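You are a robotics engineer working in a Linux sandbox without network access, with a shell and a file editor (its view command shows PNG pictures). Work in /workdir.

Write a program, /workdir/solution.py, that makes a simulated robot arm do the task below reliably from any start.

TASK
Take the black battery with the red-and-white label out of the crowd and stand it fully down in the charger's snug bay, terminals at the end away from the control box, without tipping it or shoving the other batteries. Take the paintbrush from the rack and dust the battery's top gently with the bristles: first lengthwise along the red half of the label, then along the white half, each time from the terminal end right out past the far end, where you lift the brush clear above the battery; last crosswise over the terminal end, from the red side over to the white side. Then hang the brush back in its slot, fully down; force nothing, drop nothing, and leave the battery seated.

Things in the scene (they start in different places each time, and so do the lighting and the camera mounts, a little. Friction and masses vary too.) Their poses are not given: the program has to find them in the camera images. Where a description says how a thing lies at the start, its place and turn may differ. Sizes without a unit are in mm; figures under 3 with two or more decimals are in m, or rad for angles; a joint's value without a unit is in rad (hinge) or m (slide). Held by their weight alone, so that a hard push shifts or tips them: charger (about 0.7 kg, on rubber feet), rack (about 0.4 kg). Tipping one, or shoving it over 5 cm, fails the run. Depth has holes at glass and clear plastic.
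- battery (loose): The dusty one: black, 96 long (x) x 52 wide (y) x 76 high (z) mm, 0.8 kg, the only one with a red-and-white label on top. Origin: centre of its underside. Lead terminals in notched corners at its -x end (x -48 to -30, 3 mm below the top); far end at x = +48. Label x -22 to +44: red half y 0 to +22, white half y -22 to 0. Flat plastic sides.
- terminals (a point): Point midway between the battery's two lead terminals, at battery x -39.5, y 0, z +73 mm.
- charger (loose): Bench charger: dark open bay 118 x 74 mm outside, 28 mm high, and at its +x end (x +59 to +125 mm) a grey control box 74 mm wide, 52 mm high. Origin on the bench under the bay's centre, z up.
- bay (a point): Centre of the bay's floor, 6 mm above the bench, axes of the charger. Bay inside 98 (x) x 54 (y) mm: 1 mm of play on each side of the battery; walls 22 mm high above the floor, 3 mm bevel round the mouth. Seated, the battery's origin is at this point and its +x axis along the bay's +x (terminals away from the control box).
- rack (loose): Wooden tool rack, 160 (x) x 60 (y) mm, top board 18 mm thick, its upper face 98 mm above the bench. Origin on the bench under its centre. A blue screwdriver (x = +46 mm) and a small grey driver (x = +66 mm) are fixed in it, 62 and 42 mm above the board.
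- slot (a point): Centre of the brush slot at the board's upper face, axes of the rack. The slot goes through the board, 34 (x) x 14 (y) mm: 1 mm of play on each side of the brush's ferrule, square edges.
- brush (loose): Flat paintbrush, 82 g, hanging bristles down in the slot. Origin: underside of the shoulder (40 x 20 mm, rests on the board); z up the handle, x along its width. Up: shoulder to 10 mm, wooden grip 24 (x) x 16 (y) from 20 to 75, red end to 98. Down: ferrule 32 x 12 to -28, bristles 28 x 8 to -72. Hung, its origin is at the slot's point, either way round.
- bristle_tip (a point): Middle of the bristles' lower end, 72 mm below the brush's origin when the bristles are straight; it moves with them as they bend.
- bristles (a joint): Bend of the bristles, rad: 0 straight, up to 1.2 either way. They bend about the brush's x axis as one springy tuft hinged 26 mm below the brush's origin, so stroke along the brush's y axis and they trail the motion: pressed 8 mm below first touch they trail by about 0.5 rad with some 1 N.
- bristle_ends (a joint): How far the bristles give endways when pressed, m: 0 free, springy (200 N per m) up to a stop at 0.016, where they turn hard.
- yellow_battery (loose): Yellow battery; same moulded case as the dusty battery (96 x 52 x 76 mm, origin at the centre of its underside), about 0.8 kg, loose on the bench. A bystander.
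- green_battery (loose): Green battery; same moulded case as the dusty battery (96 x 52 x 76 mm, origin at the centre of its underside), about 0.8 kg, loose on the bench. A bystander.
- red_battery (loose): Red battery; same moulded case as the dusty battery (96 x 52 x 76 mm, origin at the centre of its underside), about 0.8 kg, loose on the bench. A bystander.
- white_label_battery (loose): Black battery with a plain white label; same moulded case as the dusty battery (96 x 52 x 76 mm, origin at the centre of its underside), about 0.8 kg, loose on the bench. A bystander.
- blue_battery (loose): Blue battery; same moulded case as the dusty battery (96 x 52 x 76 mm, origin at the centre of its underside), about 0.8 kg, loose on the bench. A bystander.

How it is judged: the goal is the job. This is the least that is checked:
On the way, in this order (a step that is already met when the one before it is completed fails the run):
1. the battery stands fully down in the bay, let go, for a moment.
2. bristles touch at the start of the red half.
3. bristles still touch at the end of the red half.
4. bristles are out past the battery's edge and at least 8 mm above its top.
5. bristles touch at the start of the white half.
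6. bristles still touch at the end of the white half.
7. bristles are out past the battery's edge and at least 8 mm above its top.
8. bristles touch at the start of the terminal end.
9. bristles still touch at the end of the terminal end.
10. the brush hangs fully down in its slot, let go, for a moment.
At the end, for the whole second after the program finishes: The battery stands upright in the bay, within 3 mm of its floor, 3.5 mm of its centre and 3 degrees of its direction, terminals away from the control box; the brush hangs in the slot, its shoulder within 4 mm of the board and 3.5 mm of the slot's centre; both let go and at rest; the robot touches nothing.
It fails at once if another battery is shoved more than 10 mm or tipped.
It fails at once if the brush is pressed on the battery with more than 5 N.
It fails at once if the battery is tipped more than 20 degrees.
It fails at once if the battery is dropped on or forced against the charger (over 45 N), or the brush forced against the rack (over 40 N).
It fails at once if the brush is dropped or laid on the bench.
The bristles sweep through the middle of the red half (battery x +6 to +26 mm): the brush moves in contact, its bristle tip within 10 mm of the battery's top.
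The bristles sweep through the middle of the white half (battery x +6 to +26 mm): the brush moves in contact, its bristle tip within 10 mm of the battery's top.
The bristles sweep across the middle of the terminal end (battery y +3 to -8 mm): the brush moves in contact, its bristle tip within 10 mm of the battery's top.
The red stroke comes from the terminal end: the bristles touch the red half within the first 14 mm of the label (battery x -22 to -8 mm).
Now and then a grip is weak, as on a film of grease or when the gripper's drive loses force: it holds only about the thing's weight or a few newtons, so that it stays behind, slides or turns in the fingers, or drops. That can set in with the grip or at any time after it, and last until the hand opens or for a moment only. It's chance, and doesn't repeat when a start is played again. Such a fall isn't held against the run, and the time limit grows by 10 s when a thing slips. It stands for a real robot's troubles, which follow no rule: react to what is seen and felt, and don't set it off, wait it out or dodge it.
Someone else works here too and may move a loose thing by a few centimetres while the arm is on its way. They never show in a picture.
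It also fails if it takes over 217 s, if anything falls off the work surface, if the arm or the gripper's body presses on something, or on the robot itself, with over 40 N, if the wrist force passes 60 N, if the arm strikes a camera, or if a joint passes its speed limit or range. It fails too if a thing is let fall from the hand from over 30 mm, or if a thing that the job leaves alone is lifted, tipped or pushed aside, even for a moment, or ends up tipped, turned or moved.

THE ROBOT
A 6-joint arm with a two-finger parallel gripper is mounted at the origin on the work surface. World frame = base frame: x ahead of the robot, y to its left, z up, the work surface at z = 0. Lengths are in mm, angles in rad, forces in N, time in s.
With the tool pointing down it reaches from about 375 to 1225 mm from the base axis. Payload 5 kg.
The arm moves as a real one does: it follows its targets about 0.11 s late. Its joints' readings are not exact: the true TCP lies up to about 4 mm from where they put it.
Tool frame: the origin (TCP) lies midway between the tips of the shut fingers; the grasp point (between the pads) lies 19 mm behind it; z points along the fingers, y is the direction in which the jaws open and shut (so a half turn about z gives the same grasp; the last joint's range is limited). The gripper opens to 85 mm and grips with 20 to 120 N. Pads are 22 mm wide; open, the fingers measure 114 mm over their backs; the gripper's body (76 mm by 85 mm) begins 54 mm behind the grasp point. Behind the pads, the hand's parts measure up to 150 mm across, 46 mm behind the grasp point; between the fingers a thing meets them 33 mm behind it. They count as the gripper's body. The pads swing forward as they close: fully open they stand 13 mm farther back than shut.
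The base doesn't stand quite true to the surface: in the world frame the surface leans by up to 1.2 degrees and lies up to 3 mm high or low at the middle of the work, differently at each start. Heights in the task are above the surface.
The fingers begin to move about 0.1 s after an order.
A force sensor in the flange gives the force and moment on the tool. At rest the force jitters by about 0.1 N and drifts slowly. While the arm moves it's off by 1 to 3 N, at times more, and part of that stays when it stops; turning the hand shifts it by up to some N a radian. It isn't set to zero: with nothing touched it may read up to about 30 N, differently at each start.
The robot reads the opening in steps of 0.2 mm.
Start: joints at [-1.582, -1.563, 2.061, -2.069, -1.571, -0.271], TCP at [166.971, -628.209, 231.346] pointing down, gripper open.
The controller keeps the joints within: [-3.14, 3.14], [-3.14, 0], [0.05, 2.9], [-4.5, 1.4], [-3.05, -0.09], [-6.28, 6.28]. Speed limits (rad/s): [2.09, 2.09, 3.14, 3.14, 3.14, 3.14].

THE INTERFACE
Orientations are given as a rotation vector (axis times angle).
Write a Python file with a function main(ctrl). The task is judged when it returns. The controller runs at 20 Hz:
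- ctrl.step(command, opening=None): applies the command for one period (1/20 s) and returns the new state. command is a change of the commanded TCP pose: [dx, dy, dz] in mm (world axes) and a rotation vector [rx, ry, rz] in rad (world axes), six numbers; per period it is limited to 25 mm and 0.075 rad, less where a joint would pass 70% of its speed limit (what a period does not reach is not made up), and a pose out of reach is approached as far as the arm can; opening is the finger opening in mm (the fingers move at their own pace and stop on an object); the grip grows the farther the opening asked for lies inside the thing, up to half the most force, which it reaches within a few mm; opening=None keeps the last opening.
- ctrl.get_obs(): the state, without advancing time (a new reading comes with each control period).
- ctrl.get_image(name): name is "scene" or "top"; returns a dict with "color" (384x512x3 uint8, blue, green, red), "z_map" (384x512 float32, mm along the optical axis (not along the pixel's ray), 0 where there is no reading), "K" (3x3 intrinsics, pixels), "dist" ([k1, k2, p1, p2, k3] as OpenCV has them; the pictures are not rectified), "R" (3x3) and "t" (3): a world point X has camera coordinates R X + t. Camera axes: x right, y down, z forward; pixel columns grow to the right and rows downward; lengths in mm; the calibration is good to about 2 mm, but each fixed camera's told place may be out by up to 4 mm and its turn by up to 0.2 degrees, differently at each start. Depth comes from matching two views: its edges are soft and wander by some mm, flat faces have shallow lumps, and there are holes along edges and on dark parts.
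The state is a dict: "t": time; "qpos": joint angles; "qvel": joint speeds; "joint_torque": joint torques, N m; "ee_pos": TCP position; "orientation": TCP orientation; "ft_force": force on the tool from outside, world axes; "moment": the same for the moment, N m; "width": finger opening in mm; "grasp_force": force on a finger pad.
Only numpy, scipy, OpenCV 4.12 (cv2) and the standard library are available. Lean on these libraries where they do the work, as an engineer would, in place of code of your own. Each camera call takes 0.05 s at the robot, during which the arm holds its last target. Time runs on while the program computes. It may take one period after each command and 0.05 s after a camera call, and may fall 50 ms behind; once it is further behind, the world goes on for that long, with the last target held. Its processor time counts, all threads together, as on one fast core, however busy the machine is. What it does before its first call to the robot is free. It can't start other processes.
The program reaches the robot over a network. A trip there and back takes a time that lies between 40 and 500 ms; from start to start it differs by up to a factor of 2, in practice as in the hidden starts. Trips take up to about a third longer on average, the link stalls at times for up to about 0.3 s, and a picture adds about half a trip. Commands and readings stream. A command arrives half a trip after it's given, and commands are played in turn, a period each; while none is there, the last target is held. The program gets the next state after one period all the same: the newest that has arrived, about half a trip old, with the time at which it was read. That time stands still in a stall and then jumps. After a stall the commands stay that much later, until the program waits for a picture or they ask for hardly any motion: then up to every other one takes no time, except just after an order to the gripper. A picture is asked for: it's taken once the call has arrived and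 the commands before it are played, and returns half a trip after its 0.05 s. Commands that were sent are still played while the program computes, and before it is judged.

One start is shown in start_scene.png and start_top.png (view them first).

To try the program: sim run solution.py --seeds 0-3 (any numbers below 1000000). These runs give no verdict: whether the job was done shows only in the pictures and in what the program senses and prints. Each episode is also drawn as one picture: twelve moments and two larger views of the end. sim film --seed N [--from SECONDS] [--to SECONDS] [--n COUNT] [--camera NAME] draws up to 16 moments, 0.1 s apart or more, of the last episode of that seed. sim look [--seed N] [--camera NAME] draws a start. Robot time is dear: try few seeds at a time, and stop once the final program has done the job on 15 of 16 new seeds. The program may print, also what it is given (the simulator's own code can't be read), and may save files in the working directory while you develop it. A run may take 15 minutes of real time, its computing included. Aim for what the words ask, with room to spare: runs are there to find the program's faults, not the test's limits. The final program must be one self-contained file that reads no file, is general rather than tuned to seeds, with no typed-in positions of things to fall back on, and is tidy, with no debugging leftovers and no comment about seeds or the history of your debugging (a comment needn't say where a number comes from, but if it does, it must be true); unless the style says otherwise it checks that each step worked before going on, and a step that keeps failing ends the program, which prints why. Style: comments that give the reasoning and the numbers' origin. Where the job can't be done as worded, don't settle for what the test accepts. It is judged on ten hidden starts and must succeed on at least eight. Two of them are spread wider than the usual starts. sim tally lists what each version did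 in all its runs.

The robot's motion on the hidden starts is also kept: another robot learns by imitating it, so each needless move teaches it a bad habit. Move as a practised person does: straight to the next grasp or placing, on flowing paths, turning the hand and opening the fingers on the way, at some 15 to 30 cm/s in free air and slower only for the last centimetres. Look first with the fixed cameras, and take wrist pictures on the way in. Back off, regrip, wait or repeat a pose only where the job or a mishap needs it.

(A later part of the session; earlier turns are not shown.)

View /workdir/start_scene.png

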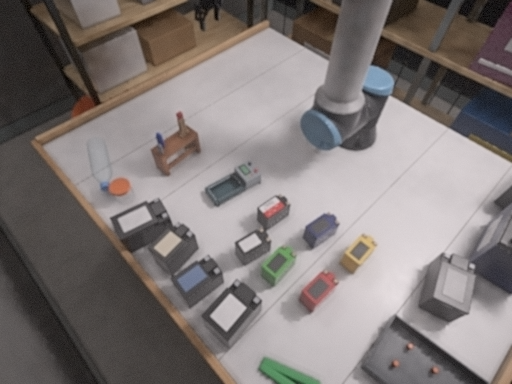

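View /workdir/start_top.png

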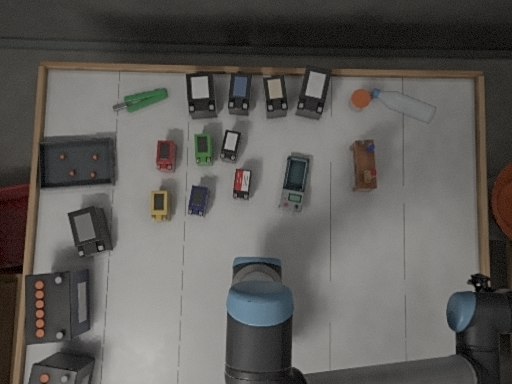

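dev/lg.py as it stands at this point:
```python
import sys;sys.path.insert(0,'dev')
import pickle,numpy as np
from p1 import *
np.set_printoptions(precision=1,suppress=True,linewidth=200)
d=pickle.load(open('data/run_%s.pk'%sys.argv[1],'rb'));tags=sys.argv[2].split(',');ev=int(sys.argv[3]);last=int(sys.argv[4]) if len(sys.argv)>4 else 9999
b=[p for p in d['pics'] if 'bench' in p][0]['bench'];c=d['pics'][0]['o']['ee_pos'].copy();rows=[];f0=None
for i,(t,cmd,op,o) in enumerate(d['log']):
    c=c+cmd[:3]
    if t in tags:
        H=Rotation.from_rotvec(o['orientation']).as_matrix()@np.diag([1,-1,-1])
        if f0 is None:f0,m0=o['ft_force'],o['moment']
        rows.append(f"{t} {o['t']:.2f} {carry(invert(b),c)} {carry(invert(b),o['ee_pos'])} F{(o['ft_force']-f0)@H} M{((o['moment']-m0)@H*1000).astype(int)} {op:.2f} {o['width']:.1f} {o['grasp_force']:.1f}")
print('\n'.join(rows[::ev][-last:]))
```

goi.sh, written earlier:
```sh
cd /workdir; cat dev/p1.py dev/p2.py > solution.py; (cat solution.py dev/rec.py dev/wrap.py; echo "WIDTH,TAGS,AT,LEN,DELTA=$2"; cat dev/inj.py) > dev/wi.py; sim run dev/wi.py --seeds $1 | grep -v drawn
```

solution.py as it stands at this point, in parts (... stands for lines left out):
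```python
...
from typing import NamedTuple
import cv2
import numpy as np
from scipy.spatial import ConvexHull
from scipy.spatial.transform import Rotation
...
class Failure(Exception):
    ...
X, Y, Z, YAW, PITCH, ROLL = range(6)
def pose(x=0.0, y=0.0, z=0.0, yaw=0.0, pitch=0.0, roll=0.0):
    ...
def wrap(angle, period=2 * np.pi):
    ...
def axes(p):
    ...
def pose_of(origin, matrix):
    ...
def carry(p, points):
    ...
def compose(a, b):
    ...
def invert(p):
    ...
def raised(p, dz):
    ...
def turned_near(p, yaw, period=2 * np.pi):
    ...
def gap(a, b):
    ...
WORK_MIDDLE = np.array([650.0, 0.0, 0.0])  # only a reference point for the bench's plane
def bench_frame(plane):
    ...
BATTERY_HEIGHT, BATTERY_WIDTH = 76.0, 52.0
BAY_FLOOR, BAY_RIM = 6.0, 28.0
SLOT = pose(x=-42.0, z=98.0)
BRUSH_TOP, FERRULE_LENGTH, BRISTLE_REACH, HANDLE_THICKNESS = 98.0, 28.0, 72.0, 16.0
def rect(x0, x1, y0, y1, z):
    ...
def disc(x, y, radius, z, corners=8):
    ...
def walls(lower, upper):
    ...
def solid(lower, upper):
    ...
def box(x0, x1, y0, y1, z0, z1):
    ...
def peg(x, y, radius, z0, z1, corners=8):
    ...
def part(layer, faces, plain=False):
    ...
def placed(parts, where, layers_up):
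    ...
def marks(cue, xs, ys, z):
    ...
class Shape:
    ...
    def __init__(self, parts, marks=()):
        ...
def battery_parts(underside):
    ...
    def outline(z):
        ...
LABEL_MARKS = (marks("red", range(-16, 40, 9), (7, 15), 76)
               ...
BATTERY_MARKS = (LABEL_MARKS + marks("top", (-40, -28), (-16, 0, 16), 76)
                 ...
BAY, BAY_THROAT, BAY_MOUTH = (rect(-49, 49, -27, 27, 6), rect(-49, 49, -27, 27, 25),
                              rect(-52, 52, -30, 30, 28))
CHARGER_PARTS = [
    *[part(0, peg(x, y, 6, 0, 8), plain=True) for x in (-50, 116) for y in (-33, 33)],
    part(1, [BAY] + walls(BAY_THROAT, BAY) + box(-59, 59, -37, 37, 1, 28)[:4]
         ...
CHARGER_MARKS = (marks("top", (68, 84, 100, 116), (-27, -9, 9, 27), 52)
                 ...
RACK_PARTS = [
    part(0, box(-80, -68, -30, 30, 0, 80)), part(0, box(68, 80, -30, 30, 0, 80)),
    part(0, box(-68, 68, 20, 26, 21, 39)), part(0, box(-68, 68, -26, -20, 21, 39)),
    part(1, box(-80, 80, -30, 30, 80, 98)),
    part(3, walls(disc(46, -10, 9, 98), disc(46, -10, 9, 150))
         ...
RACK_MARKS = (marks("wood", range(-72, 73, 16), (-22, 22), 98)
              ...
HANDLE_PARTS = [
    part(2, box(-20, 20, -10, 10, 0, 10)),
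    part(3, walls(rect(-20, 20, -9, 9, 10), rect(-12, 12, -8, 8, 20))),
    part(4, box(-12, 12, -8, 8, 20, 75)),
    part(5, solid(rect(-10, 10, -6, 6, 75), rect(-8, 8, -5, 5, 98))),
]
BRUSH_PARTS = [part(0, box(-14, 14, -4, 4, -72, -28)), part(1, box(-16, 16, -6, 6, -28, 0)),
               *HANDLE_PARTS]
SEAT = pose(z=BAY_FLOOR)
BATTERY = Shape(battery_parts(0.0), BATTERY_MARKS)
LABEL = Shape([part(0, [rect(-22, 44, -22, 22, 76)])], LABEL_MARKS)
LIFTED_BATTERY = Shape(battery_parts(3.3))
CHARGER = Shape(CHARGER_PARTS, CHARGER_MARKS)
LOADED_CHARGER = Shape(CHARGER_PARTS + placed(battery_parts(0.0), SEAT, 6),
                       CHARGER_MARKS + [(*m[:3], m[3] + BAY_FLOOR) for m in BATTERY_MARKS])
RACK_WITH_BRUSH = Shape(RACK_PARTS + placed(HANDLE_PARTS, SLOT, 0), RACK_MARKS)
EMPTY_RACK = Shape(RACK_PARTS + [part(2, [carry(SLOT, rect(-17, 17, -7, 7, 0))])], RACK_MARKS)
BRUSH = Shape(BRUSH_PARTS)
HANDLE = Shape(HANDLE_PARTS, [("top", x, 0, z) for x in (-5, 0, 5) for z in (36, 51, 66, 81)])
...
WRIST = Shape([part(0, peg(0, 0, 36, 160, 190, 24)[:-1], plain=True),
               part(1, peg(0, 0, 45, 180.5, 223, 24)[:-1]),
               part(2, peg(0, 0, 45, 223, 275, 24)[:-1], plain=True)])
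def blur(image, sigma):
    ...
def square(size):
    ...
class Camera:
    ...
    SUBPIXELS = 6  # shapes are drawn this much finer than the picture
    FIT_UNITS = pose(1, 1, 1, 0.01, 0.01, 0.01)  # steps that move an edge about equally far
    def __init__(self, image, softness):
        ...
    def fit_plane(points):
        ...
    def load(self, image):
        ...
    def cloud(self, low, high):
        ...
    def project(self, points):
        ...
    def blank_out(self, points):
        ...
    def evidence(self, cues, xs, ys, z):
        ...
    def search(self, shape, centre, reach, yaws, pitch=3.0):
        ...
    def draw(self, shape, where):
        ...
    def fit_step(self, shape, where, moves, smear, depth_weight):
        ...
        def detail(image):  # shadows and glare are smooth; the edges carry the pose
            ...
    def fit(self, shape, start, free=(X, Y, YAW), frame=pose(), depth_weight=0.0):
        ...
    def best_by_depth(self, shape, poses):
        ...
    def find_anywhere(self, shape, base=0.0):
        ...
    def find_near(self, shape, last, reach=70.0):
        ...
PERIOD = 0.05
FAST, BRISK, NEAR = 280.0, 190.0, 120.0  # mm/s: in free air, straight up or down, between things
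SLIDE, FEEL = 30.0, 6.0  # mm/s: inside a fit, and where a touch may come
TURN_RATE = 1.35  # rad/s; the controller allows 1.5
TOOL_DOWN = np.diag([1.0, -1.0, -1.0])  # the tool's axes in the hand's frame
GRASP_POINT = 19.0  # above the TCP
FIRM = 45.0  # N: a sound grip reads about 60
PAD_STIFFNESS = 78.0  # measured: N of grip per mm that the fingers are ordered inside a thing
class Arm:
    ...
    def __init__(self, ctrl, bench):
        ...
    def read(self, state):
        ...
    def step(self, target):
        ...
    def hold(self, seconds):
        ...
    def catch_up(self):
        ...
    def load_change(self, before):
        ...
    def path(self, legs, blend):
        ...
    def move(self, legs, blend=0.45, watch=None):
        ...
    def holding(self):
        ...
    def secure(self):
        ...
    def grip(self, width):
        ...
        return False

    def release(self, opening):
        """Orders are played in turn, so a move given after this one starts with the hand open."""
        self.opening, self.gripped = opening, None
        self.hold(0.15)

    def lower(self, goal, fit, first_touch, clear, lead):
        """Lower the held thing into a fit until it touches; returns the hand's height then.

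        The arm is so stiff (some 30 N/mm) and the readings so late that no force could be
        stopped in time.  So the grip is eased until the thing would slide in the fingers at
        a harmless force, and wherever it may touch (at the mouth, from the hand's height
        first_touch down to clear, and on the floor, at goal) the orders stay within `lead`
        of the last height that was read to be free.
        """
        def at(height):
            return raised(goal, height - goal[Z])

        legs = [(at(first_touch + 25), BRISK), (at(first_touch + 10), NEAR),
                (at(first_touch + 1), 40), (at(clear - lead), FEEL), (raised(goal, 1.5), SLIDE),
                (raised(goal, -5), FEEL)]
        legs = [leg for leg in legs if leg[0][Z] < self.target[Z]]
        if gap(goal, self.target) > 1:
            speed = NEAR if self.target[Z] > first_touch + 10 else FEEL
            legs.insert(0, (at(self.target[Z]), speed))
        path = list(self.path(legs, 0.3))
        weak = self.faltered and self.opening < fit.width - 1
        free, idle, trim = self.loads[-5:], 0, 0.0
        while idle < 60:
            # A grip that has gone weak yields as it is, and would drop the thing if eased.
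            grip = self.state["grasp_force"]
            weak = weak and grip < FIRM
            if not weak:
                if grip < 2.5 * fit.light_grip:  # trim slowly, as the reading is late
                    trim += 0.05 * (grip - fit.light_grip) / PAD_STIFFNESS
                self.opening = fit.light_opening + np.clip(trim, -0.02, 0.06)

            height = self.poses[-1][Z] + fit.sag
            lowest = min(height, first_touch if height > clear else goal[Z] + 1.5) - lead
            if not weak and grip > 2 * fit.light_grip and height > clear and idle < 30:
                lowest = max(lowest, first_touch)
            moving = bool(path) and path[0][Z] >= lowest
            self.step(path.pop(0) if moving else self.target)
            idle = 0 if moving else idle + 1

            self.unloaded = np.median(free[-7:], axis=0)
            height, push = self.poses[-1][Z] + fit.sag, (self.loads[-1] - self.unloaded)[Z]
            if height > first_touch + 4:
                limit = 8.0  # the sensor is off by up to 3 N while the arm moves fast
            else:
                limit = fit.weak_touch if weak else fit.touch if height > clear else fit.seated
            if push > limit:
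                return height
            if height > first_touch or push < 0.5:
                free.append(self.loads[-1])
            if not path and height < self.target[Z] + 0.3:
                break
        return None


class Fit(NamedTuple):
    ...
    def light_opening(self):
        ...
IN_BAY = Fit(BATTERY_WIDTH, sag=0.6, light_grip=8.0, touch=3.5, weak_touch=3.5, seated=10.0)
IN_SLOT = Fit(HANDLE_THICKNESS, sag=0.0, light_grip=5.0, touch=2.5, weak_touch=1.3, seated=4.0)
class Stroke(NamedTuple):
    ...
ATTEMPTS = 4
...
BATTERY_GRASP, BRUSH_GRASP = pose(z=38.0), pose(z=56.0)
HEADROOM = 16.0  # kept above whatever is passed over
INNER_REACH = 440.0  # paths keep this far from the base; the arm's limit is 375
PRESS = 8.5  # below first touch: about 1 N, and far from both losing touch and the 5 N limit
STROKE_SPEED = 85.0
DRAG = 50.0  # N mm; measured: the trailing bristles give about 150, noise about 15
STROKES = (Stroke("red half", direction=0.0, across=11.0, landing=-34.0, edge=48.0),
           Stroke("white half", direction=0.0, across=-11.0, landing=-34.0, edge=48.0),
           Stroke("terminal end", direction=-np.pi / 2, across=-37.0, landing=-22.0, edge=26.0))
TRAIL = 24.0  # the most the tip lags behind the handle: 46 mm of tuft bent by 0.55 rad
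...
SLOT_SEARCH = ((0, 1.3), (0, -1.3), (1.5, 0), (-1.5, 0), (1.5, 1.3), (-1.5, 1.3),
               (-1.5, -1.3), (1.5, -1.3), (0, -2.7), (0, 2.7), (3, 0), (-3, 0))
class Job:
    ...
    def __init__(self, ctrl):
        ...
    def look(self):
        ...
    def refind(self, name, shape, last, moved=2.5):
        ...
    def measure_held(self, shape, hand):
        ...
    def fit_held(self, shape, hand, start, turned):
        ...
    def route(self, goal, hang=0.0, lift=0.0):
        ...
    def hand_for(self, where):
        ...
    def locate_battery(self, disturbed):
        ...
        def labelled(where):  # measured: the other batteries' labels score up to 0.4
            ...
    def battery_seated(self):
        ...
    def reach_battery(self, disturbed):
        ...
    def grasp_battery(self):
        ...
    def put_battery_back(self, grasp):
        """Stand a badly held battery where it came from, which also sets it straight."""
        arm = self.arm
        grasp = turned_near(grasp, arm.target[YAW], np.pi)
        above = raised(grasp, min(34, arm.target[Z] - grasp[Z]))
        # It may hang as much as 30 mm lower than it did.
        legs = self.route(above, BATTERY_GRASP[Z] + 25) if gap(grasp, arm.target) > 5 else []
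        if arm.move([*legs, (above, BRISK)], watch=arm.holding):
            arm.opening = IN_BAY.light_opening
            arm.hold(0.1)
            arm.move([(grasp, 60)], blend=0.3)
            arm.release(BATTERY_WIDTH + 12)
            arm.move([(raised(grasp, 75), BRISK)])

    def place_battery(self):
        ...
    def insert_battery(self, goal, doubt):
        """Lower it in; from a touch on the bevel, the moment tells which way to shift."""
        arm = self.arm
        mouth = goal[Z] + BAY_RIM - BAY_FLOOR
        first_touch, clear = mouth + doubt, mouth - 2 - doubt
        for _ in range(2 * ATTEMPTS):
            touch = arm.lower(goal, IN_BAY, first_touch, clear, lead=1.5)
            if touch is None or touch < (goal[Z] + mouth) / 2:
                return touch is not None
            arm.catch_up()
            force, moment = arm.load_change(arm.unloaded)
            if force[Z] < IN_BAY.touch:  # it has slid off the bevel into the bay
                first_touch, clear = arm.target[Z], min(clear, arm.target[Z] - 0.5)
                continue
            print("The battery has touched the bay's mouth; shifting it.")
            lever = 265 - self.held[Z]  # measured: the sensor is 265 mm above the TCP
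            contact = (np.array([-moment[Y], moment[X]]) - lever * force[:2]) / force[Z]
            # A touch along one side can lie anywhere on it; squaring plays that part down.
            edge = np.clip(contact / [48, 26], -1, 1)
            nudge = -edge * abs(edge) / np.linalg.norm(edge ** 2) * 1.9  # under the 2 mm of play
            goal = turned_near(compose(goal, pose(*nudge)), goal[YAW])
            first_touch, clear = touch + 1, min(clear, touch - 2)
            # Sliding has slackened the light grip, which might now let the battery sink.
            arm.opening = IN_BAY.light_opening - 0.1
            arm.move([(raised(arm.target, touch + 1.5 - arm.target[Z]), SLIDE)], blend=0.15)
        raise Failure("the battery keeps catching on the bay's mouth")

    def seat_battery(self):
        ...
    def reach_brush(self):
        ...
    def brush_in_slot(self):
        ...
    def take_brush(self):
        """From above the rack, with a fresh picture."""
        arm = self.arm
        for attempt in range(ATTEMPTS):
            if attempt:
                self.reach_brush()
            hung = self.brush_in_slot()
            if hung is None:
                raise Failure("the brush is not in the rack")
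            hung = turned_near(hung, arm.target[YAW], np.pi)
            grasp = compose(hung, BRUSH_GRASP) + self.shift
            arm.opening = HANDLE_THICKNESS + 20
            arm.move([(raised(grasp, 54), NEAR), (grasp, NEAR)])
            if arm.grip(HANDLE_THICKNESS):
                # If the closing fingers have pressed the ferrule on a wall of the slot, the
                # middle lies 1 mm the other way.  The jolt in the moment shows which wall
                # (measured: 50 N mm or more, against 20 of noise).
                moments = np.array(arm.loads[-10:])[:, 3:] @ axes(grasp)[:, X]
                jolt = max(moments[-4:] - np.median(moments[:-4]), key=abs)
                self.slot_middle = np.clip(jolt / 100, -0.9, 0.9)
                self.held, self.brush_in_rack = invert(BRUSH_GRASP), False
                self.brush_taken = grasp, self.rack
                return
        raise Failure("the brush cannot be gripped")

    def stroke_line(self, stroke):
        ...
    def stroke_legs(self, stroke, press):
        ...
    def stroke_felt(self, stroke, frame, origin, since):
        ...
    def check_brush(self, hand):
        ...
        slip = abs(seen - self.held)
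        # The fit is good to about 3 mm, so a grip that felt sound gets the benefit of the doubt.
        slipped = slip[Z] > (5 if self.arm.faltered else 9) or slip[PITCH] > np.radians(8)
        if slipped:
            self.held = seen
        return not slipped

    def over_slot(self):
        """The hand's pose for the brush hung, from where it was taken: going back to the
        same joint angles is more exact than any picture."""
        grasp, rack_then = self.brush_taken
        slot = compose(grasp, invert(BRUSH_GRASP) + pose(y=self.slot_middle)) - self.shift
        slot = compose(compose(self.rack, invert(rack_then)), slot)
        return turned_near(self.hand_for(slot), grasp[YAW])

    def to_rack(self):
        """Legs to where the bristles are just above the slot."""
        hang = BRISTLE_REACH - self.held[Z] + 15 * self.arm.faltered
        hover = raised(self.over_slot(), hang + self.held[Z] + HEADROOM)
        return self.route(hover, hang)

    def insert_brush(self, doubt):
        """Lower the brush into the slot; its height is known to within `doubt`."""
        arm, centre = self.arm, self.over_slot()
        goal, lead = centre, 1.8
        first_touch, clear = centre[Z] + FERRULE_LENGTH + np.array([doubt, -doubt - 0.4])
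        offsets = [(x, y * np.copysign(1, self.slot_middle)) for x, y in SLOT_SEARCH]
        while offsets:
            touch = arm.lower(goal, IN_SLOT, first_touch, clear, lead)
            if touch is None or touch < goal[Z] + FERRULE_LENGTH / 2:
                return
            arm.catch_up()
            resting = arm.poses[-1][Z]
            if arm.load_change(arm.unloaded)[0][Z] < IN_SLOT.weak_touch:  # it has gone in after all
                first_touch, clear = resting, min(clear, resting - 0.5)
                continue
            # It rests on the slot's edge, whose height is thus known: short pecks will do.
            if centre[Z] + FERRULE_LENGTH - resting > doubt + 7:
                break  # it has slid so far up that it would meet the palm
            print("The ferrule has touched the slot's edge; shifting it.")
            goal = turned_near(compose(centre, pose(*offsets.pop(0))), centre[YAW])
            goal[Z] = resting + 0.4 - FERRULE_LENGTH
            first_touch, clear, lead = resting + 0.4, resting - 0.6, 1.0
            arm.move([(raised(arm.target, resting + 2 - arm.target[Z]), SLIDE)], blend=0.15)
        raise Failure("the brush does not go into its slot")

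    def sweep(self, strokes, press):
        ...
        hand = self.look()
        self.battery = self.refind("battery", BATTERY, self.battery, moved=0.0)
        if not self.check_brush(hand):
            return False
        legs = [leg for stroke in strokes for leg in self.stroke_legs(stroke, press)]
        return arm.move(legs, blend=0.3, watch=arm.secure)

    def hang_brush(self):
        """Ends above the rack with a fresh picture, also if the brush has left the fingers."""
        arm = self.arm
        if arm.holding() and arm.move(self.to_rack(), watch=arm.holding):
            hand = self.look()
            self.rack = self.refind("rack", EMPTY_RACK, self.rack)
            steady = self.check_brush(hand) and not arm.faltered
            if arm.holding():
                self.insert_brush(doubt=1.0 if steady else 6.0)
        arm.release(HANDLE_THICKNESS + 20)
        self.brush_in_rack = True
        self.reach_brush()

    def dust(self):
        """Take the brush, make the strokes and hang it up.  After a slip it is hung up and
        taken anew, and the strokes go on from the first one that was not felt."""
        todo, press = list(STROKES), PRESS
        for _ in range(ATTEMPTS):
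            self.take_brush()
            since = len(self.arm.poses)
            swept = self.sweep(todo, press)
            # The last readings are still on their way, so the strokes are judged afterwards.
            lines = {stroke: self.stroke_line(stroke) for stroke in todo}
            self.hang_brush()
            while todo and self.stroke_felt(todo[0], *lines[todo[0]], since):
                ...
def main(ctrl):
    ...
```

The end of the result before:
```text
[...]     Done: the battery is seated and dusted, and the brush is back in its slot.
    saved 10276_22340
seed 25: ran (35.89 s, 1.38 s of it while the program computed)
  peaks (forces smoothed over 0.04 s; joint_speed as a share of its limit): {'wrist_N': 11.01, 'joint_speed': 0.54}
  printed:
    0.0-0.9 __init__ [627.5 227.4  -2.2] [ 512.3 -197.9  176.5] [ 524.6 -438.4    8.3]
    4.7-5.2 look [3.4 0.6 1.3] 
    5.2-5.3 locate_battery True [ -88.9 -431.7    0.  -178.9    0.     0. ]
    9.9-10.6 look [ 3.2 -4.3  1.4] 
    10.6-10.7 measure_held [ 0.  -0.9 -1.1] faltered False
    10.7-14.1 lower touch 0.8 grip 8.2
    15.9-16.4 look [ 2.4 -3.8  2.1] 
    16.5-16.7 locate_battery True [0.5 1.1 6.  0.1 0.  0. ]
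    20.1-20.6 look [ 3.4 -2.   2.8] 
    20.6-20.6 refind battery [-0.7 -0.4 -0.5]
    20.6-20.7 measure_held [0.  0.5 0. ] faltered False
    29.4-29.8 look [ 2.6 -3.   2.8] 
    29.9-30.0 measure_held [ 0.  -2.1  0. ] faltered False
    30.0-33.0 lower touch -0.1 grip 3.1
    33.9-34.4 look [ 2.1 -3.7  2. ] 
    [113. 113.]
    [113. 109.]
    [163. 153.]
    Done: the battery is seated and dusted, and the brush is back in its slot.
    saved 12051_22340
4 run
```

```bash
cd /workdir; python3 dev/lg.py 4588_22368 sweep,to_rack 1 | head -36; python3 dev/lg.py 10276_22340 insert_battery 3 | sed -n '10,36p'
```

```text
sweep 19.13 [ 543.  -331.9  152.6] [ 543.  -332.   152.5] F[0. 0. 0.] M[0 0 0] 10.00 14.9 59.6
sweep 19.20 [ 543.  -331.9  153.4] [ 543.  -332.   152.5] F[ 0.1 -0.2  0.5] M[-12 -59  -4] 10.00 14.9 59.1
sweep 19.25 [ 543.  -331.9  155.5] [ 543.  -332.   152.4] F[ 0.3  0.3 -1.8] M[133   5 -10] 10.00 15.5 19.3
sweep 19.28 [ 543.  -331.9  158.5] [ 543.  -332.   152.4] F[ 0.3  0.4 -1.2] M[128 -36  -9] 10.00 16.0 5.2
sweep 19.34 [ 543.  -331.9  161.6] [ 543.  -332.   152.4] F[ 0.4  0.  -1.2] M[ 61 -14 -18] 10.00 16.0 2.9
sweep 19.38 [ 543.  -331.9  163.8] [ 543.  -332.   152.4] F[ 0.2  0.3 -0.9] M[ 69 -16  -9] 10.00 16.0 2.7
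sweep 19.42 [ 543.  -331.9  165. ] [ 543.  -332.   152.4] F[ 0.3  0.2 -1.1] M[ 72 -17 -11] 10.00 16.0 2.7
to_rack 19.49 [ 543.  -331.9  165.2] [ 542.9 -331.9  152.7] F[ 0.2  0.3 -1.4] M[ 63 -12  -5] 10.00 16.0 2.7
to_rack 19.54 [ 543.  -331.9  166. ] [ 542.9 -331.9  153.4] F[ 0.3  0.4 -1.5] M[88 -7  5] 10.00 16.0 2.7
to_rack 19.58 [ 543.  -331.9  168.1] [ 542.9 -331.9  154.8] F[ 0.4 -0.  -1.7] M[64 -7 -1] 10.00 16.0 2.6
to_rack 19.63 [ 543.  -331.9  171.9] [ 542.9 -331.9  157.1] F[ 0.6  0.3 -0.8] M[  6 -32 -12] 10.00 16.0 2.3
to_rack 19.68 [ 543.  -331.9  177.6] [ 542.9 -331.9  159.3] F[ 0.6  0.1 -1.7] M[-56  -2  -4] 10.00 16.0 1.9
to_rack 19.74 [ 543.  -331.9  185. ] [ 543.  -332.   162.5] F[ 0.4  0.1 -0.9] M[-108   -8    9] 10.00 16.0 1.4
to_rack 19.77 [ 543.  -331.9  193.7] [ 543.  -332.   163.4] F[ 0.6 -0.6 -1.1] M[-130  -12   -8] 10.00 16.0 1.5
to_rack 19.84 [ 543.  -331.9  203. ] [ 543. -332.  165.] F[ 0.1  0.  -1.5] M[-99  -1  -1] 10.00 16.0 2.5
to_rack 19.89 [ 543.  -331.9  212.5] [ 542.9 -331.9  166. ] F[ 0.1  0.1 -1.8] M[-72   1  17] 10.00 16.0 2.6
to_rack 19.94 [ 543.  -332.   221.9] [ 542.8 -331.8  167.8] F[-0.1  0.5 -2.6] M[-79  -1  27] 10.00 16.0 2.7
to_rack 19.98 [ 543.  -332.   230.9] [ 542.8 -331.8  170.4] F[ 0.2  0.3 -2.8] M[-80 -29   0] 10.00 16.0 2.6
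to_rack 20.02 [ 543.  -332.1  239. ] [ 542.8 -331.8  174.2] F[ 0.7  0.1 -3.3] M[-111   -3  -12] 10.00 15.8 2.6
to_rack 20.09 [ 543.  -332.3  245.5] [ 542.8 -331.8  182.6] F[ 0.8  0.7 -3.5] M[-23 -16  -6] 10.00 14.9 4.4
to_rack 20.14 [ 543.  -332.5  250.3] [ 542.8 -331.8  190.5] F[ 0.5  0.5 -3.1] M[-125    9    7] 10.00 14.9 2.8
to_rack 20.18 [ 543.1 -332.6  253.3] [ 542.9 -331.9  197.8] F[-0.1  0.3 -3.1] M[-135    7   21] 10.00 14.9 1.2
to_rack 20.24 [ 543.1 -332.7  254.8] [ 543.  -332.   208.6] F[ 0.5  0.3 -0.7] M[-100  -19   -1] 10.00 10.4 0.0
to_rack 20.30 [ 543.1 -332.8  255.2] [ 543.  -332.1  219.5] F[ 1.   0.5 -0.5] M[-106  -25   -5] 10.00 10.0 0.0
to_rack 20.34 [ 543.1 -332.8  255.3] [ 543.1 -332.1  227. ] F[-0.8  0.6 -0.1] M[-86 -21  17] 10.00 10.0 0.0
to_rack 20.38 [ 543.1 -332.8  255.4] [ 543.1 -332.2  233.9] F[-0.1  0.4 -0.2] M[-96  -5  20] 10.00 10.0 0.0
to_rack 20.43 [ 543.1 -332.8  255.4] [ 543.2 -332.4  240. ] F[ 0.6 -1.  -0.5] M[-116    4   -1] 10.00 10.0 0.0
to_rack 20.48 [ 543.1 -332.8  255.4] [ 543.2 -332.6  246.9] F[-0.2 -0.1  0.1] M[-109   -1    6] 36.00 10.0 0.0
to_rack 20.52 [ 543.1 -332.8  255.4] [ 543.2 -332.8  250.3] F[-0.  -0.2 -0.7] M[-116    5    5] 36.00 10.0 0.0
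to_rack 20.57 [ 543.1 -332.8  255.4] [ 543.3 -332.9  253. ] F[ 0.1  0.4 -0.7] M[-99 -11  16] 36.00 10.0 0.0
sweep 23.33 [ 543.8 -332.7  152.6] [ 543.9 -332.8  152.5] F[0.  0.1 0.4] M[-57  11   2] 10.00 14.9 58.7
sweep 23.38 [ 543.8 -332.7  153.4] [ 543.9 -332.8  152.5] F[-0.  -0.1  0.4] M[-49  16   1] 10.00 14.9 58.7
sweep 23.43 [ 543.8 -332.7  155.5] [ 543.9 -332.8  152.5] F[-0.2  0.1  0.4] M[-47  12   8] 10.00 14.9 58.7
sweep 23.48 [ 543.8 -332.7  159.3] [ 543.9 -332.8  152.5] F[-0.1 -0.   0.4] M[-49  21   0] 10.00 14.9 58.7
sweep 23.53 [ 543.8 -332.7  165. ] [ 543.9 -332.8  152.5] F[-0.   0.1  0.4] M[-33  24   9] 10.00 14.9 58.7
sweep 23.57 [ 543.8 -332.7  172.4] [ 543.9 -332.8  152.5] F[ 0.   0.1 -0.6] M[-33  15   1] 10.00 14.9 58.7
insert_battery 12.18 [ 434.6 -112.9   69.1] [ 434.1 -112.5   69.6] F[-0.5  0.3  0.1] M[ 3 -1  0] 51.92 51.9 9.0
insert_battery 12.33 [ 434.6 -112.9   68.8] [ 434.1 -112.6   69.4] F[-0.2 -0.1  0.3] M[ 8 -3 -3] 51.92 51.9 8.9
insert_battery 12.48 [ 434.6 -112.9   68.2] [ 434.1 -112.5   68.6] F[-0.3  0.4 -0. ] M[  5  -8 -11] 51.92 51.9 8.8
insert_battery 12.62 [ 434.6 -112.9   67.6] [ 434.1 -112.5   68.3] F[-0.5  0.3  0.4] M[10  7 -7] 51.92 51.9 8.7
insert_battery 12.78 [ 434.6 -112.9   67. ] [ 434.2 -112.6   67.7] F[-0.6  0.4  1. ] M[-15  56  -3] 51.92 51.9 8.7
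insert_battery 12.93 [ 434.6 -112.9   66.7] [ 434.3 -112.6   67.3] F[-1.3 -0.1  2.9] M[-143  190  -26] 51.93 51.9 8.8
insert_battery 13.08 [ 434.6 -112.9   66.4] [ 434.5 -112.7   66.9] F[-2.1 -1.8  6.6] M[-651  351  -89] 51.93 51.9 9.0
insert_battery 13.23 [ 434.6 -112.9   66.4] [ 434.7 -112.8   66.6] F[-3.8 -3.   9.2] M[-1098   761  -153] 51.93 51.9 9.0
insert_battery 13.38 [ 434.6 -112.9   66.4] [ 434.8 -112.8   66.5] F[-4.1 -3.4  9.4] M[-1205   847  -164] 51.93 51.9 9.0
insert_battery 13.53 [ 434.6 -112.9   66.8] [ 434.8 -112.8   66.5] F[-4.1 -3.4  9.7] M[-1204   834  -166] 51.80 51.9 9.0
insert_battery 13.68 [ 434.6 -112.9   69.1] [ 434.8 -112.8   66.5] F[-3.9 -3.4  9.5] M[-1205   825  -161] 51.80 51.9 9.0
insert_battery 13.83 [ 434.8 -113.1   69.1] [ 434.5 -112.7   67.2] F[-2.   0.5  1.5] M[-79 615  -7] 51.90 51.9 8.6
insert_battery 13.98 [ 435.4 -113.7   69.1] [ 434.2 -112.6   68.5] F[-0.1  0.3  0.4] M[ 0  1 -4] 51.90 51.9 8.8
insert_battery 14.13 [ 435.9 -114.2   69. ] [ 434.4 -112.8   68.7] F[-0.2  0.2  0.2] M[-11  -9   5] 51.90 51.9 8.8
insert_battery 14.28 [ 436.  -114.3   68.2] [ 434.9 -113.3   68.7] F[-0.2 -0.3 -0.3] M[-31 -19  18] 51.90 51.9 8.8
insert_battery 14.43 [ 436.  -114.3   67.3] [ 435.3 -113.7   68.4] F[ 1.6 -3.   3.9] M[-733 -581   60] 51.91 51.9 9.1
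insert_battery 14.58 [ 436.  -114.3   67.3] [ 435.5 -113.8   67.7] F[-1.5 -2.  -0.1] M[-652  185   53] 51.91 51.9 8.1
insert_battery 14.73 [ 436.  -114.3   67.3] [ 435.5 -113.7   66.9] F[-0.5 -3.   0.8] M[-848   76  -47] 51.91 51.9 8.6
insert_battery 14.88 [ 436.  -114.3   67.3] [ 435.4 -113.7   66.8] F[-0.7 -3.1  1.1] M[-906   60  -60] 51.91 51.9 8.6
insert_battery 15.03 [ 436.  -114.3   67.1] [ 435.5 -113.7   66.8] F[-0.7 -3.1  1.1] M[-912   53  -53] 51.90 51.9 8.6
insert_battery 15.17 [ 436.  -114.3   66.2] [ 435.5 -113.7   66.8] F[-0.9 -3.3  1.1] M[-915   50  -54] 51.90 51.9 8.6
insert_battery 15.33 [ 436.  -114.3   65.9] [ 435.4 -113.7   66.4] F[-0.6 -3.4  1.2] M[-1005    12   -79] 51.90 51.9 8.8
insert_battery 15.46 [ 436.  -114.3   65. ] [ 435.4 -113.7   65.8] F[-0.4 -3.   1. ] M[-889   -3  -92] 51.90 51.9 8.8
insert_battery 15.61 [ 436.  -114.3   64.7] [ 435.4 -113.7   65.3] F[-0.5 -3.2  1.4] M[-974  -33 -101] 51.90 51.9 8.8
insert_battery 15.76 [ 436.  -114.3   63.5] [ 435.4 -113.7   64.6] F[-0.4 -2.8  1.3] M[-1012   -11  -132] 51.91 51.9 8.9
insert_battery 15.93 [ 436.  -114.3   59.6] [ 435.4 -113.7   64.1] F[-0.2 -2.7  1.6] M[-955  -51 -119] 51.91 51.9 8.9
insert_battery 16.07 [ 436.  -114.3   55.1] [ 435.5 -113.7   62.8] F[-0.1 -2.6  1.8] M[-900  -46 -110] 51.91 51.9 8.9
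```

```bash
cd /workdir; python3 - <<'E'
F='dev/p2.py';s=open(F).read()
def rep(a,b,n=1):
    global s
    assert s.count(a)==n,(a,s.count(a))
    s=s.replace(a,b);open(F,'w').write(s)
a=s.index("    def hang_brush(");b=s.index("    def dust(")
rep(s[a:b],'''    def hang_brush(self):
        """Ends with the hand open at the rack, also if the brush has left the fingers."""
        arm, grasp = self.arm, self.brush_taken[0]
        # If the grip falters on the way out of the slot, lifting on would only risk a fall.
        over_slot = gap(arm.target, grasp) < 3
        in_slot = over_slot and arm.target[Z] - grasp[Z] < FERRULE_LENGTH - 4
        if in_slot:
            arm.set_down(grasp, IN_SLOT)
        elif arm.holding() and (over_slot or arm.move(self.to_rack(), watch=arm.holding)):
            hand = self.look()
            self.rack = self.refind("rack", EMPTY_RACK, self.rack)
            steady = self.check_brush(hand) and not arm.faltered
            if arm.holding():
                self.insert_brush(doubt=1.0 if steady else 6.0)
        arm.release(HANDLE_THICKNESS + 20)
        self.brush_in_rack = True
        if not in_slot:
            self.reach_brush()

''')
rep('''            arm.opening = IN_BAY.light_opening
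            arm.hold(0.1)
            arm.move([(grasp, 60)], blend=0.3)
''','''            arm.set_down(grasp, IN_BAY)
''')
rep('''    def lower(self, goal''','''    def set_down(self, grasp, fit):
        """Go back down to where the thing was gripped, with a grip so light that the fingers
        slide on it if it has slipped and so lands early."""
        self.opening = fit.light_opening
        self.hold(0.1)
        self.move([(grasp, 60)], blend=0.3)

    def lower(self, goal''')
rep('''            arm.move([(raised(grasp, 54), NEAR), (grasp, NEAR)])
''','''            if arm.target[Z] > grasp[Z] + 5:  # unless it has only just been set down again
                arm.move([(raised(grasp, 54), NEAR), (grasp, NEAR)])
''')
rep('''"""From above the rack, with a fresh picture."""''','''"""From above the rack, where the latest picture was taken."""''')
rep("def over_slot(self)","def hung_pose(self)")
s=s.replace("self.over_slot()","self.hung_pose()");open(F,'w').write(s)
E
cat > dev/inj.py <<'E'

_step=Rec.step
def _inj(s,cmd,opening=None):
    j=s.job
    if j and j.arm.gripped==WIDTH and s.tag in TAGS and not hasattr(s,'on'):
        s.n=getattr(s,'n',0)+1
        if s.n==AT:s.on=LEN;print('inject',j.arm.target[:3])
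    if getattr(s,'on',0)>0:
        s.on-=1
        if j.arm.gripped is None:s.on=0
        else:opening=max(opening,WIDTH+DELTA)
    return _step(s,cmd,opening)
Rec.step=_inj
E
sh dev/goi.sh 25 "16,('sweep',),4,999,-0.035" | tail -n +9;  sh dev/goi.sh 23 "16,('sweep',),80,999,-0.02" | tail -n +9
```

```text
    10.6-14.1 lower touch 0.7 grip 8.1
    15.9-16.4 look [ 2.4 -4.4  1.9] 
    16.5-16.6 locate_battery True [ 0.3  1.3  6.  -0.1  0.   0. ]
    inject [ 485.3 -448.7  159.7]
    18.1-18.8 move INTERRUPTED at [ 485.6 -447.8  222.3] w 16.0 f 1.8
    18.8-19.3 look [ 2.1 -4.3  2.1] 
    19.3-19.5 measure_held [ 0.  -2.3  0. ] faltered True
    19.5-23.6 lower touch 14.9 grip 1.1
    24.2-25.5 lower touch -0.0 grip 1.4
    26.4-26.9 look [ 2.6 -3.6  2.2] 
    26.9-26.9 stroke_felt red half NOT FELT
    The brush has slipped; taking it anew.
    30.3-30.8 look [ 3.4 -1.7  3.2] 
    30.8-30.8 refind battery [-1.1 -0.3 -1. ]
    30.8-30.9 measure_held [0.  0.3 0. ] faltered False
    39.6-40.1 look [ 2.5 -3.9  2.7] 
    40.2-40.3 measure_held [ 0.  -2.4  0. ] faltered False
    40.3-43.4 lower touch -0.1 grip 2.9
    44.3-44.7 look [ 2.3 -4.1  1.9] 
    Done: the battery is seated and dusted, and the brush is back in its slot.
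    saved 12051_22480
1 run
    10.5-12.7 lower touch 20.0 grip 8.0
    The battery has touched the bay's mouth; shifting it.
    13.4-16.4 lower touch 1.4 grip 9.6
    18.1-18.6 look [ 5.  -3.3  3.6] 
    18.7-18.8 locate_battery True [ 0.1  0.7  6.  -0.1  0.   0. ]
    22.4-23.0 look [ 5.8 -2.9  3.8] 
    23.0-23.1 refind battery [0.4 0.4 0.7]
    23.1-23.2 measure_held [0.  3.6 0. ] faltered False
    inject [360.7 -69.9 206.2]
    23.2-25.4 move INTERRUPTED at [391.8 -68.  235. ] w 16.0 f 0.7
    27.1-27.6 look [ 4.8 -3.2  3.7] 
    27.7-27.8 measure_held [0. 3. 0.] faltered True
    27.8-33.2 lower touch -0.1 grip 1.1
    34.1-34.6 look [ 4.6 -3.8  3.1] 
    34.6-34.6 stroke_felt white half NOT FELT
    The brush has slipped; taking it anew.
    38.2-38.7 look [ 5.4 -3.4  3.1] 
    38.7-38.9 refind battery [-1.6 -1.6 -1.5]
    38.9-39.0 measure_held [0. 3. 0.] faltered False
    44.8-45.3 look [ 4.4 -3.9  3.5] 
    45.4-45.5 measure_held [0.  3.3 0. ] faltered False
    45.5-48.8 lower touch -0.0 grip 3.0
    49.7-50.2 look [ 4.6 -3.4  3.3] 
    Done: the battery is seated and dusted, and the brush is back in its slot.
    saved 33956_22547
1 run
```

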